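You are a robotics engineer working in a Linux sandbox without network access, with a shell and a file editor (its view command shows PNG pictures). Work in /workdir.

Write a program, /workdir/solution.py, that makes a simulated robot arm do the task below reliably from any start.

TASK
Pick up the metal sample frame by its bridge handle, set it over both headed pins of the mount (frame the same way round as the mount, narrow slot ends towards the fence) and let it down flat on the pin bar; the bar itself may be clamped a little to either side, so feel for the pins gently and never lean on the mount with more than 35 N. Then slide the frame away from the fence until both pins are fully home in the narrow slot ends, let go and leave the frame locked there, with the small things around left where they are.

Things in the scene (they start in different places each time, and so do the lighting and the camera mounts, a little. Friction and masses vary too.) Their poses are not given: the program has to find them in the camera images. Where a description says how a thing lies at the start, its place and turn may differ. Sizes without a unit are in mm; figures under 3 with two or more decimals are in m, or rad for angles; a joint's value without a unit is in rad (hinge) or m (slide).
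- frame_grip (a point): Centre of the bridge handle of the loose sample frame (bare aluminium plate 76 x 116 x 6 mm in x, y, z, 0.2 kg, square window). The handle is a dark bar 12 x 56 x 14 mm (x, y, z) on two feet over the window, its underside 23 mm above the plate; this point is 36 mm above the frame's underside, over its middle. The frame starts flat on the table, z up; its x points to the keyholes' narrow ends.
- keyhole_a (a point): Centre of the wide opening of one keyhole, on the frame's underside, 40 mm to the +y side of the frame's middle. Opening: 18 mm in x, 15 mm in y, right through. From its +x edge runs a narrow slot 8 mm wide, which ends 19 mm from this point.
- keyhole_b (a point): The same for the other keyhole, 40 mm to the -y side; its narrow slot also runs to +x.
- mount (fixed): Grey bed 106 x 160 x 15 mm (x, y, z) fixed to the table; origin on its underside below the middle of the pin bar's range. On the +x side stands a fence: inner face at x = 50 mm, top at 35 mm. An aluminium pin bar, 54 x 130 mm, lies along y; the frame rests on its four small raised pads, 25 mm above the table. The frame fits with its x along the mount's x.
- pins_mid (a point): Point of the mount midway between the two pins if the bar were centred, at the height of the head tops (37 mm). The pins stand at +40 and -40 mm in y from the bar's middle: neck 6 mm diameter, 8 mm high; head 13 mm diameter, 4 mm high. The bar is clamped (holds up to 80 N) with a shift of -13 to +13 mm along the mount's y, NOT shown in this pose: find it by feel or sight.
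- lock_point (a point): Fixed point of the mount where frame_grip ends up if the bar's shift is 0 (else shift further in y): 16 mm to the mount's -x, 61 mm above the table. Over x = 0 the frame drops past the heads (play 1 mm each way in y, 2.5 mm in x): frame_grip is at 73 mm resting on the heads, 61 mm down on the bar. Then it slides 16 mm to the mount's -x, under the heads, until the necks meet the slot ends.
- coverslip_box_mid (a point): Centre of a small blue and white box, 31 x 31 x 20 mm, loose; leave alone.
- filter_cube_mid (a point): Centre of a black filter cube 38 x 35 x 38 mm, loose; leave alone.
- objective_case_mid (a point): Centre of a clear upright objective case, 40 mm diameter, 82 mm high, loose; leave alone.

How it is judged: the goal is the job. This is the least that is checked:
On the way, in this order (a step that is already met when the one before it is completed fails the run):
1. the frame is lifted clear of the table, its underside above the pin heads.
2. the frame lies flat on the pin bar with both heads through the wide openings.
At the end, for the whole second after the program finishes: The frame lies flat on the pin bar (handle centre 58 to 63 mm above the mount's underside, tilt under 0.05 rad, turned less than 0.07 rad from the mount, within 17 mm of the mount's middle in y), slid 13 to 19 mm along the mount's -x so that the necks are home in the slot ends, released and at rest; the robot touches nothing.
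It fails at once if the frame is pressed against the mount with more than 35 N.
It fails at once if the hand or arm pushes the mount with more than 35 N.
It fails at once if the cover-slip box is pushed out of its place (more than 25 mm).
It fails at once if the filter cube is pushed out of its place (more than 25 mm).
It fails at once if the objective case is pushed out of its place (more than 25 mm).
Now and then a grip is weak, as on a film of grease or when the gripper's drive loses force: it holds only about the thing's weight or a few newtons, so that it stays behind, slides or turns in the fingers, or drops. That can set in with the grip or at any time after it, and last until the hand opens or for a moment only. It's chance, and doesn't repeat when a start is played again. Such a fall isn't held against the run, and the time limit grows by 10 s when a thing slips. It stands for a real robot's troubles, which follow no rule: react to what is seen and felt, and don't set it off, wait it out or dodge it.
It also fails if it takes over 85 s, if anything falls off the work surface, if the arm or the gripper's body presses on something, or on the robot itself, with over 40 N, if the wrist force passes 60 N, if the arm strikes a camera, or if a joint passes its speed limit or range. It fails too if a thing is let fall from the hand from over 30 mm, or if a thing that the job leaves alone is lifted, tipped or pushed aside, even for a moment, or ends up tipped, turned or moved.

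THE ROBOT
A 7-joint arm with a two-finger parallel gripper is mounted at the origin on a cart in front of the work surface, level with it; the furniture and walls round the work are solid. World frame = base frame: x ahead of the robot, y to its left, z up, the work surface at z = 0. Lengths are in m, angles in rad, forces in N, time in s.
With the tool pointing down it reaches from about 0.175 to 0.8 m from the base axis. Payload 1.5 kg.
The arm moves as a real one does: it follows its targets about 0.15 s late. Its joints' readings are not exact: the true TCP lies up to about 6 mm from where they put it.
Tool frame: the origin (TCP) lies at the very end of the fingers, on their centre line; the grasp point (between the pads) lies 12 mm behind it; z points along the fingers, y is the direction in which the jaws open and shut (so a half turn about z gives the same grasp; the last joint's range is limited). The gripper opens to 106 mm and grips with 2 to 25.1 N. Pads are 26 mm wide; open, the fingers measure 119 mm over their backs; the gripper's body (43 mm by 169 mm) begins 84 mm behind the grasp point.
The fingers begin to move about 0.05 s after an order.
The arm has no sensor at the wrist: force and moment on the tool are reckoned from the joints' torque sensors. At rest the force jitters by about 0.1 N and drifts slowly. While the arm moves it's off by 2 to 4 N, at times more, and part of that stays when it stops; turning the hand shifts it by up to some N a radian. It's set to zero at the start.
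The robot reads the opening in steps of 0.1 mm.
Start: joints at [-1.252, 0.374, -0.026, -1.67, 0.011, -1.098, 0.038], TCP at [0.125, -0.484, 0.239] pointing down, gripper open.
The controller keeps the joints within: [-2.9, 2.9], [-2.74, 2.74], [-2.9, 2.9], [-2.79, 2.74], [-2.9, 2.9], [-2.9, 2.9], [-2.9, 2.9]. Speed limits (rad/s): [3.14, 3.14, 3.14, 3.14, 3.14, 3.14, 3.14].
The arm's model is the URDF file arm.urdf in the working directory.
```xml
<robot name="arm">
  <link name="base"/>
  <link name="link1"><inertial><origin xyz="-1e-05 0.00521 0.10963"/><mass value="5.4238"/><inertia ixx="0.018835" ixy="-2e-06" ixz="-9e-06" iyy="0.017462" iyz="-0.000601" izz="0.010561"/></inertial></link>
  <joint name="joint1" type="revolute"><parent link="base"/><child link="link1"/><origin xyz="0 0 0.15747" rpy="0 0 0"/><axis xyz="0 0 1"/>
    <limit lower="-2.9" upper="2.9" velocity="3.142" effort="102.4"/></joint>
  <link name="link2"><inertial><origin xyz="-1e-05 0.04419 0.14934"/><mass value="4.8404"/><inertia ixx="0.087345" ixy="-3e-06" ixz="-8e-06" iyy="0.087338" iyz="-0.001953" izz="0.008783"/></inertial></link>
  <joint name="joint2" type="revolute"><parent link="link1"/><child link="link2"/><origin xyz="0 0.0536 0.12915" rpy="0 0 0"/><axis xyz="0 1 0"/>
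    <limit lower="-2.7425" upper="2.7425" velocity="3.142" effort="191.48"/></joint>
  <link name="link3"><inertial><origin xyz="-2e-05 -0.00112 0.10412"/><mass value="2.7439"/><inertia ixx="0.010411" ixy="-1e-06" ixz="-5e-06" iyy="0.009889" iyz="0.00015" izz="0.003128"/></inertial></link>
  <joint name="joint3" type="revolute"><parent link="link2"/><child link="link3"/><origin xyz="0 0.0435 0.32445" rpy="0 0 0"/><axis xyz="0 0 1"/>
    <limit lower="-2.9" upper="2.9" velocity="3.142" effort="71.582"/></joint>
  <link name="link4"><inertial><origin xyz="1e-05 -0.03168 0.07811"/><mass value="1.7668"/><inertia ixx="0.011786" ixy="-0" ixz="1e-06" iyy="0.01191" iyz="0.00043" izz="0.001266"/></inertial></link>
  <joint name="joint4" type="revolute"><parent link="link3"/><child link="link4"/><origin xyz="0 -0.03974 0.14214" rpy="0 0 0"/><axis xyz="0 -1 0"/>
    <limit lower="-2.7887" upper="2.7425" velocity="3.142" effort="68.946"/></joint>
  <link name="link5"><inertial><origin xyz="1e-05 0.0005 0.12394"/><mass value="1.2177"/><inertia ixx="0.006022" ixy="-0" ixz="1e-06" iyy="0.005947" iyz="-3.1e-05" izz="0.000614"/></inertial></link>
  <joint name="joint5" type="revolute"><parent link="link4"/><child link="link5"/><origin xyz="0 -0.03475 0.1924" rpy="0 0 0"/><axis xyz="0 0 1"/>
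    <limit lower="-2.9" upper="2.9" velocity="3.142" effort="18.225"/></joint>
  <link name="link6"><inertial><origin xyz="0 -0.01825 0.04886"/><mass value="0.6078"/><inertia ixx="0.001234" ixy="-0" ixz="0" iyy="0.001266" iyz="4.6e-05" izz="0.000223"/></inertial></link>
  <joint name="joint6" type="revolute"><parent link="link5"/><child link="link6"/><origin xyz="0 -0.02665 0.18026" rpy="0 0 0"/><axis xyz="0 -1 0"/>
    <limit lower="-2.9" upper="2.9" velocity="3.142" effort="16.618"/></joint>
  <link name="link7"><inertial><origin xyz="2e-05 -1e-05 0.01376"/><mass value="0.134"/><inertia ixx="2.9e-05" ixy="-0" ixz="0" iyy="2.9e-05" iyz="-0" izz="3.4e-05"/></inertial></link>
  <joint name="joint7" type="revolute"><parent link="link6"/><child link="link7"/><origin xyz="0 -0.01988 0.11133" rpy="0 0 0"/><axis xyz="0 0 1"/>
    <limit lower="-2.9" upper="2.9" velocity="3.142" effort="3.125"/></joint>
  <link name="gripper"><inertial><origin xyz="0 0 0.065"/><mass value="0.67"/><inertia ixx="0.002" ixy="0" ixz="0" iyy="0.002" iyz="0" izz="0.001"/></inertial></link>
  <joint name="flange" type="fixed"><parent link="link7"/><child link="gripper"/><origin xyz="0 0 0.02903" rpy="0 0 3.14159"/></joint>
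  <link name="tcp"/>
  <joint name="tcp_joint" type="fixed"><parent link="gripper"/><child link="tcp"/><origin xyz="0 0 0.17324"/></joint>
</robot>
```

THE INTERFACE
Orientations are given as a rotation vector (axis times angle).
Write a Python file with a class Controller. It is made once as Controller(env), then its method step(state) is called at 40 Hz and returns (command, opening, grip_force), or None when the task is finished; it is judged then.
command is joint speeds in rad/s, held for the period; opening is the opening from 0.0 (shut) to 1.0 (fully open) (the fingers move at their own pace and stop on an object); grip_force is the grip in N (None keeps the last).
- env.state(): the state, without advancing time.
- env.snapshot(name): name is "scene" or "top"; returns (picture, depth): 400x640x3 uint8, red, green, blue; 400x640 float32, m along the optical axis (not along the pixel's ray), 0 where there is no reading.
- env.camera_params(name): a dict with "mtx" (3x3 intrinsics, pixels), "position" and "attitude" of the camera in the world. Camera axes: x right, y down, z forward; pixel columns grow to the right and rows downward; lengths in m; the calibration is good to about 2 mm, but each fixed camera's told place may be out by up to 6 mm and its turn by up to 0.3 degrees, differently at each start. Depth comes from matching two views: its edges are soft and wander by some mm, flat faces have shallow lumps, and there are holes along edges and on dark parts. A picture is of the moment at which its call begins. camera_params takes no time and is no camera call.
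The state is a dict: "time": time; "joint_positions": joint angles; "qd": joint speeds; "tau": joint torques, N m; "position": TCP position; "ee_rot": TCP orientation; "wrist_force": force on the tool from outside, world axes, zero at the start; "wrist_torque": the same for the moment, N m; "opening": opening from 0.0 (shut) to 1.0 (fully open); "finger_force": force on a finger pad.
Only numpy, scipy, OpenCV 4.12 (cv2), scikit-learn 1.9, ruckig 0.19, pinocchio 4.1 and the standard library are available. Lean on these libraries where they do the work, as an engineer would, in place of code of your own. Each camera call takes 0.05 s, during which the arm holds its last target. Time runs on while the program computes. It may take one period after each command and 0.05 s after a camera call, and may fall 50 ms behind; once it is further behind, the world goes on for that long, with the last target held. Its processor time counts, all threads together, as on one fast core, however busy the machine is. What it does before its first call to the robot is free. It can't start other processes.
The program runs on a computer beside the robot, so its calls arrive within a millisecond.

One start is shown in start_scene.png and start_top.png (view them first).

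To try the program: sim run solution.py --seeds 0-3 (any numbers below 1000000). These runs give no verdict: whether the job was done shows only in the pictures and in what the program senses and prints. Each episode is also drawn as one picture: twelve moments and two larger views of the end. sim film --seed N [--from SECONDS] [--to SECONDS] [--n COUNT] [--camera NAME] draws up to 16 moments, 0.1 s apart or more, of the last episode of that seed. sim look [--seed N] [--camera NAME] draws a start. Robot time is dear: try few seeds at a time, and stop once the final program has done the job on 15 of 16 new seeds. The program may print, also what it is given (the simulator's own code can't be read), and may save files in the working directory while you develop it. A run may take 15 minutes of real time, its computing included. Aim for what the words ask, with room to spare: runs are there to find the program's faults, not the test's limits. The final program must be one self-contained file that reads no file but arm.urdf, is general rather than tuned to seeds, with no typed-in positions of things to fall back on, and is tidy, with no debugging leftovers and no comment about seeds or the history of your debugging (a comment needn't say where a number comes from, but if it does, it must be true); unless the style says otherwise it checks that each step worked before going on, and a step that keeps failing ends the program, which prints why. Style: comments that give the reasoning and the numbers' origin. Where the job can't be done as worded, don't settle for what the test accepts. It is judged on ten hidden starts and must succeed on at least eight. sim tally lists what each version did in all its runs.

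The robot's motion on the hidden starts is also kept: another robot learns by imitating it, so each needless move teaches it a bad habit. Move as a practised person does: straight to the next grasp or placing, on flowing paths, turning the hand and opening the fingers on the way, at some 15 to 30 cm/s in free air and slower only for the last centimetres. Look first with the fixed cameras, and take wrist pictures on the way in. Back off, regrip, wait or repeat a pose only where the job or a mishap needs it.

View /workdir/start_scene.png

View /workdir/start_top.png

```bash
cd /workdir; ls -la; sim --help; cat arm.urdf | head -50; nproc; python -V
```

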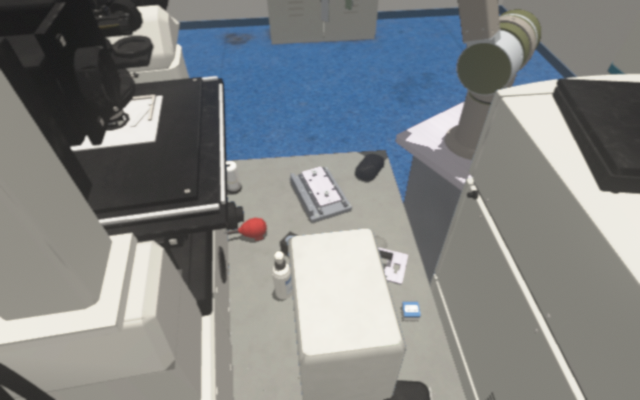

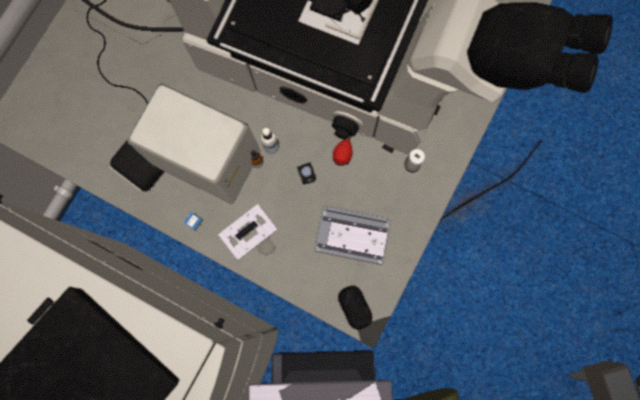

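```text
total 712
drwxr-xr-x  3 agent agent   4096 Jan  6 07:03 .
drwxr-xr-x 23 root  root    4096 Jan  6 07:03 ..
-rw-r--r--  1 agent agent   3473 Jan  1  1970 arm.urdf
drwxr-xr-x  2 agent agent   4096 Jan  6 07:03 pics
-rw-r--r--  1 agent agent 271140 Jan  1  1970 start_scene.png
-rw-r--r--  1 agent agent 436957 Jan  1  1970 start_top.png
usage: sim [-h] {run,look,film,tally} ...

positional arguments:
  {run,look,film,tally}

options:
  -h, --help            show this help message and exit
<robot name="arm">
  <link name="base"/>
  <link name="link1"><inertial><origin xyz="-1e-05 0.00521 0.10963"/><mass value="5.4238"/><inertia ixx="0.018835" ixy="-2e-06" ixz="-9e-06" iyy="0.017462" iyz="-0.000601" izz="0.010561"/></inertial></link>
  <joint name="joint1" type="revolute"><parent link="base"/><child link="link1"/><origin xyz="0 0 0.15747" rpy="0 0 0"/><axis xyz="0 0 1"/>
    <limit lower="-2.9" upper="2.9" velocity="3.142" effort="102.4"/></joint>
  <link name="link2"><inertial><origin xyz="-1e-05 0.04419 0.14934"/><mass value="4.8404"/><inertia ixx="0.087345" ixy="-3e-06" ixz="-8e-06" iyy="0.087338" iyz="-0.001953" izz="0.008783"/></inertial></link>
  <joint name="joint2" type="revolute"><parent link="link1"/><child link="link2"/><origin xyz="0 0.0536 0.12915" rpy="0 0 0"/><axis xyz="0 1 0"/>
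    <limit lower="-2.7425" upper="2.7425" velocity="3.142" effort="191.48"/></joint>
  <link name="link3"><inertial><origin xyz="-2e-05 -0.00112 0.10412"/><mass value="2.7439"/><inertia ixx="0.010411" ixy="-1e-06" ixz="-5e-06" iyy="0.009889" iyz="0.00015" izz="0.003128"/></inertial></link>
  <joint name="joint3" type="revolute"><parent link="link2"/><child link="link3"/><origin xyz="0 0.0435 0.32445" rpy="0 0 0"/><axis xyz="0 0 1"/>
    <limit lower="-2.9" upper="2.9" velocity="3.142" effort="71.582"/></joint>
  <link name="link4"><inertial><origin xyz="1e-05 -0.03168 0.07811"/><mass value="1.7668"/><inertia ixx="0.011786" ixy="-0" ixz="1e-06" iyy="0.01191" iyz="0.00043" izz="0.001266"/></inertial></link>
  <joint name="joint4" type="revolute"><parent link="link3"/><child link="link4"/><origin xyz="0 -0.03974 0.14214" rpy="0 0 0"/><axis xyz="0 -1 0"/>
    <limit lower="-2.7887" upper="2.7425" velocity="3.142" effort="68.946"/></joint>
  <link name="link5"><inertial><origin xyz="1e-05 0.0005 0.12394"/><mass value="1.2177"/><inertia ixx="0.006022" ixy="-0" ixz="1e-06" iyy="0.005947" iyz="-3.1e-05" izz="0.000614"/></inertial></link>
  <joint name="joint5" type="revolute"><parent link="link4"/><child link="link5"/><origin xyz="0 -0.03475 0.1924" rpy="0 0 0"/><axis xyz="0 0 1"/>
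    <limit lower="-2.9" upper="2.9" velocity="3.142" effort="18.225"/></joint>
  <link name="link6"><inertial><origin xyz="0 -0.01825 0.04886"/><mass value="0.6078"/><inertia ixx="0.001234" ixy="-0" ixz="0" iyy="0.001266" iyz="4.6e-05" izz="0.000223"/></inertial></link>
  <joint name="joint6" type="revolute"><parent link="link5"/><child link="link6"/><origin xyz="0 -0.02665 0.18026" rpy="0 0 0"/><axis xyz="0 -1 0"/>
    <limit lower="-2.9" upper="2.9" velocity="3.142" effort="16.618"/></joint>
  <link name="link7"><inertial><origin xyz="2e-05 -1e-05 0.01376"/><mass value="0.134"/><inertia ixx="2.9e-05" ixy="-0" ixz="0" iyy="2.9e-05" iyz="-0" izz="3.4e-05"/></inertial></link>
  <joint name="joint7" type="revolute"><parent link="link6"/><child link="link7"/><origin xyz="0 -0.01988 0.11133" rpy="0 0 0"/><axis xyz="0 0 1"/>
    <limit lower="-2.9" upper="2.9" velocity="3.142" effort="3.125"/></joint>
  <link name="gripper"><inertial><origin xyz="0 0 0.065"/><mass value="0.67"/><inertia ixx="0.002" ixy="0" ixz="0" iyy="0.002" iyz="0" izz="0.001"/></inertial></link>
  <joint name="flange" type="fixed"><parent link="link7"/><child link="gripper"/><origin xyz="0 0 0.02903" rpy="0 0 3.14159"/></joint>
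  <link name="tcp"/>
  <joint name="tcp_joint" type="fixed"><parent link="gripper"/><child link="tcp"/><origin xyz="0 0 0.17324"/></joint>
</robot>4
Python 3.13.15
```

```bash
cd /workdir; for c in run look film tally; do sim $c --help; done; ls pics; python -c "import matplotlib; print(matplotlib.__version__)"; pip list 2>/dev/null
```

```text
usage: sim run [-h] [--seeds SEEDS] [--film] program

positional arguments:
  program

options:
  -h, --help     show this help message and exit
  --seeds SEEDS
  --film
usage: sim look [-h] [--seed SEED] [--camera CAMERA]

options:
  -h, --help       show this help message and exit
  --seed SEED
  --camera CAMERA
usage: sim film [-h] [--seed SEED] [--from START] [--to STOP] [--n N]
                [--camera CAMERA]

options:
  -h, --help       show this help message and exit
  --seed SEED
  --from START
  --to STOP
  --n N
  --camera CAMERA
usage: sim tally [-h] [program]

positional arguments:
  program

options:
  -h, --help  show this help message and exit
Traceback (most recent call last):
  File "<string>", line 1, in <module>
    import matplotlib; print(matplotlib.__version__)
    ^^^^^^^^^^^^^^^^^
ModuleNotFoundError: No module named 'matplotlib'
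```

```bash
cd /workdir; mkdir -p data dev; cat > dev/grab.py <<'E'
import numpy as np, pickle, os, time
class Controller:
    def __init__(s, env):
        d={'state':env.state()}
        for c in ('top','scene'):
            d[c]=[env.snapshot(c) for _ in range(4)]
            d[c+'_p']=env.camera_params(c)
        n=len([f for f in os.listdir('/workdir/data') if f.startswith('g')])
        pickle.dump(d,open('/workdir/data/g%03d.pkl'%n,'wb'))
        print(n,d['top_p'],d['scene_p'])
        if n==0: print(d['state'])
    def step(s,st): return None
E
time sim run dev/grab.py --seeds 0-0; ls data pics
```

```text
seed 0: ran (1.7 s)
  peaks (forces smoothed over 0.04 s; joint_speed as a share of its limit): {'wrist_N': 0.09, 'joint_speed': 0.0}
  printed:
    0 {'mtx': array([[593.49599327,   0.        , 311.99658597],
           [  0.        , 593.49599327, 205.58729455],
           [  0.        ,   0.        ,   1.        ]]), 'position': array([0.32601963, 0.01197431, 1.36068139]), 'attitude': array([-2.13173891,  2.12577732, -0.19302751])} {'mtx': array([[402.83589769,   0.        , 318.82930681],
           [  0.        , 402.83589769, 198.47921862],
           [  0.        ,   0.        ,   1.        ]]), 'position': array([0.89405999, 0.49598323, 0.72634454]), 'attitude': array([-0.85423792, -2.58990489,  1.04581019])}
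    {'time': 0.0, 'joint_positions': array([-1.25164508,  0.38075163, -0.0252692 , -1.66961802,  0.01268305,
           -1.09846528,  0.03780637]), 'qd': array([-0.00593783,  0.00046096, -0.00398718, -0.00084888,  0.00091725,
            0.0063954 ,  0.00102776]), 'tau': array([-9.35123883e-02, -2.34075679e+01, -1.62003625e+00,  1.05309710e+01,
           -6.41009951e-01,  7.12821890e-02,  1.71011944e-02]), 'position': array([ 0.1254849 , -0.48363203,  0.23491504]), 'ee_rot': array([-2.47855514,  1.92114914,  0.00736187]), 'wrist_force': array([0., 0., 0.]), 'wrist_torque': array([-0.00151436, -0.00097954, -0.00227784]), 'finger_force': 0.0, 'opening': 0.999528212870353}
1 run
data:
g000.pkl

pics:

real	0m15.962s
user	0m0.051s
sys	0m0.013s
```

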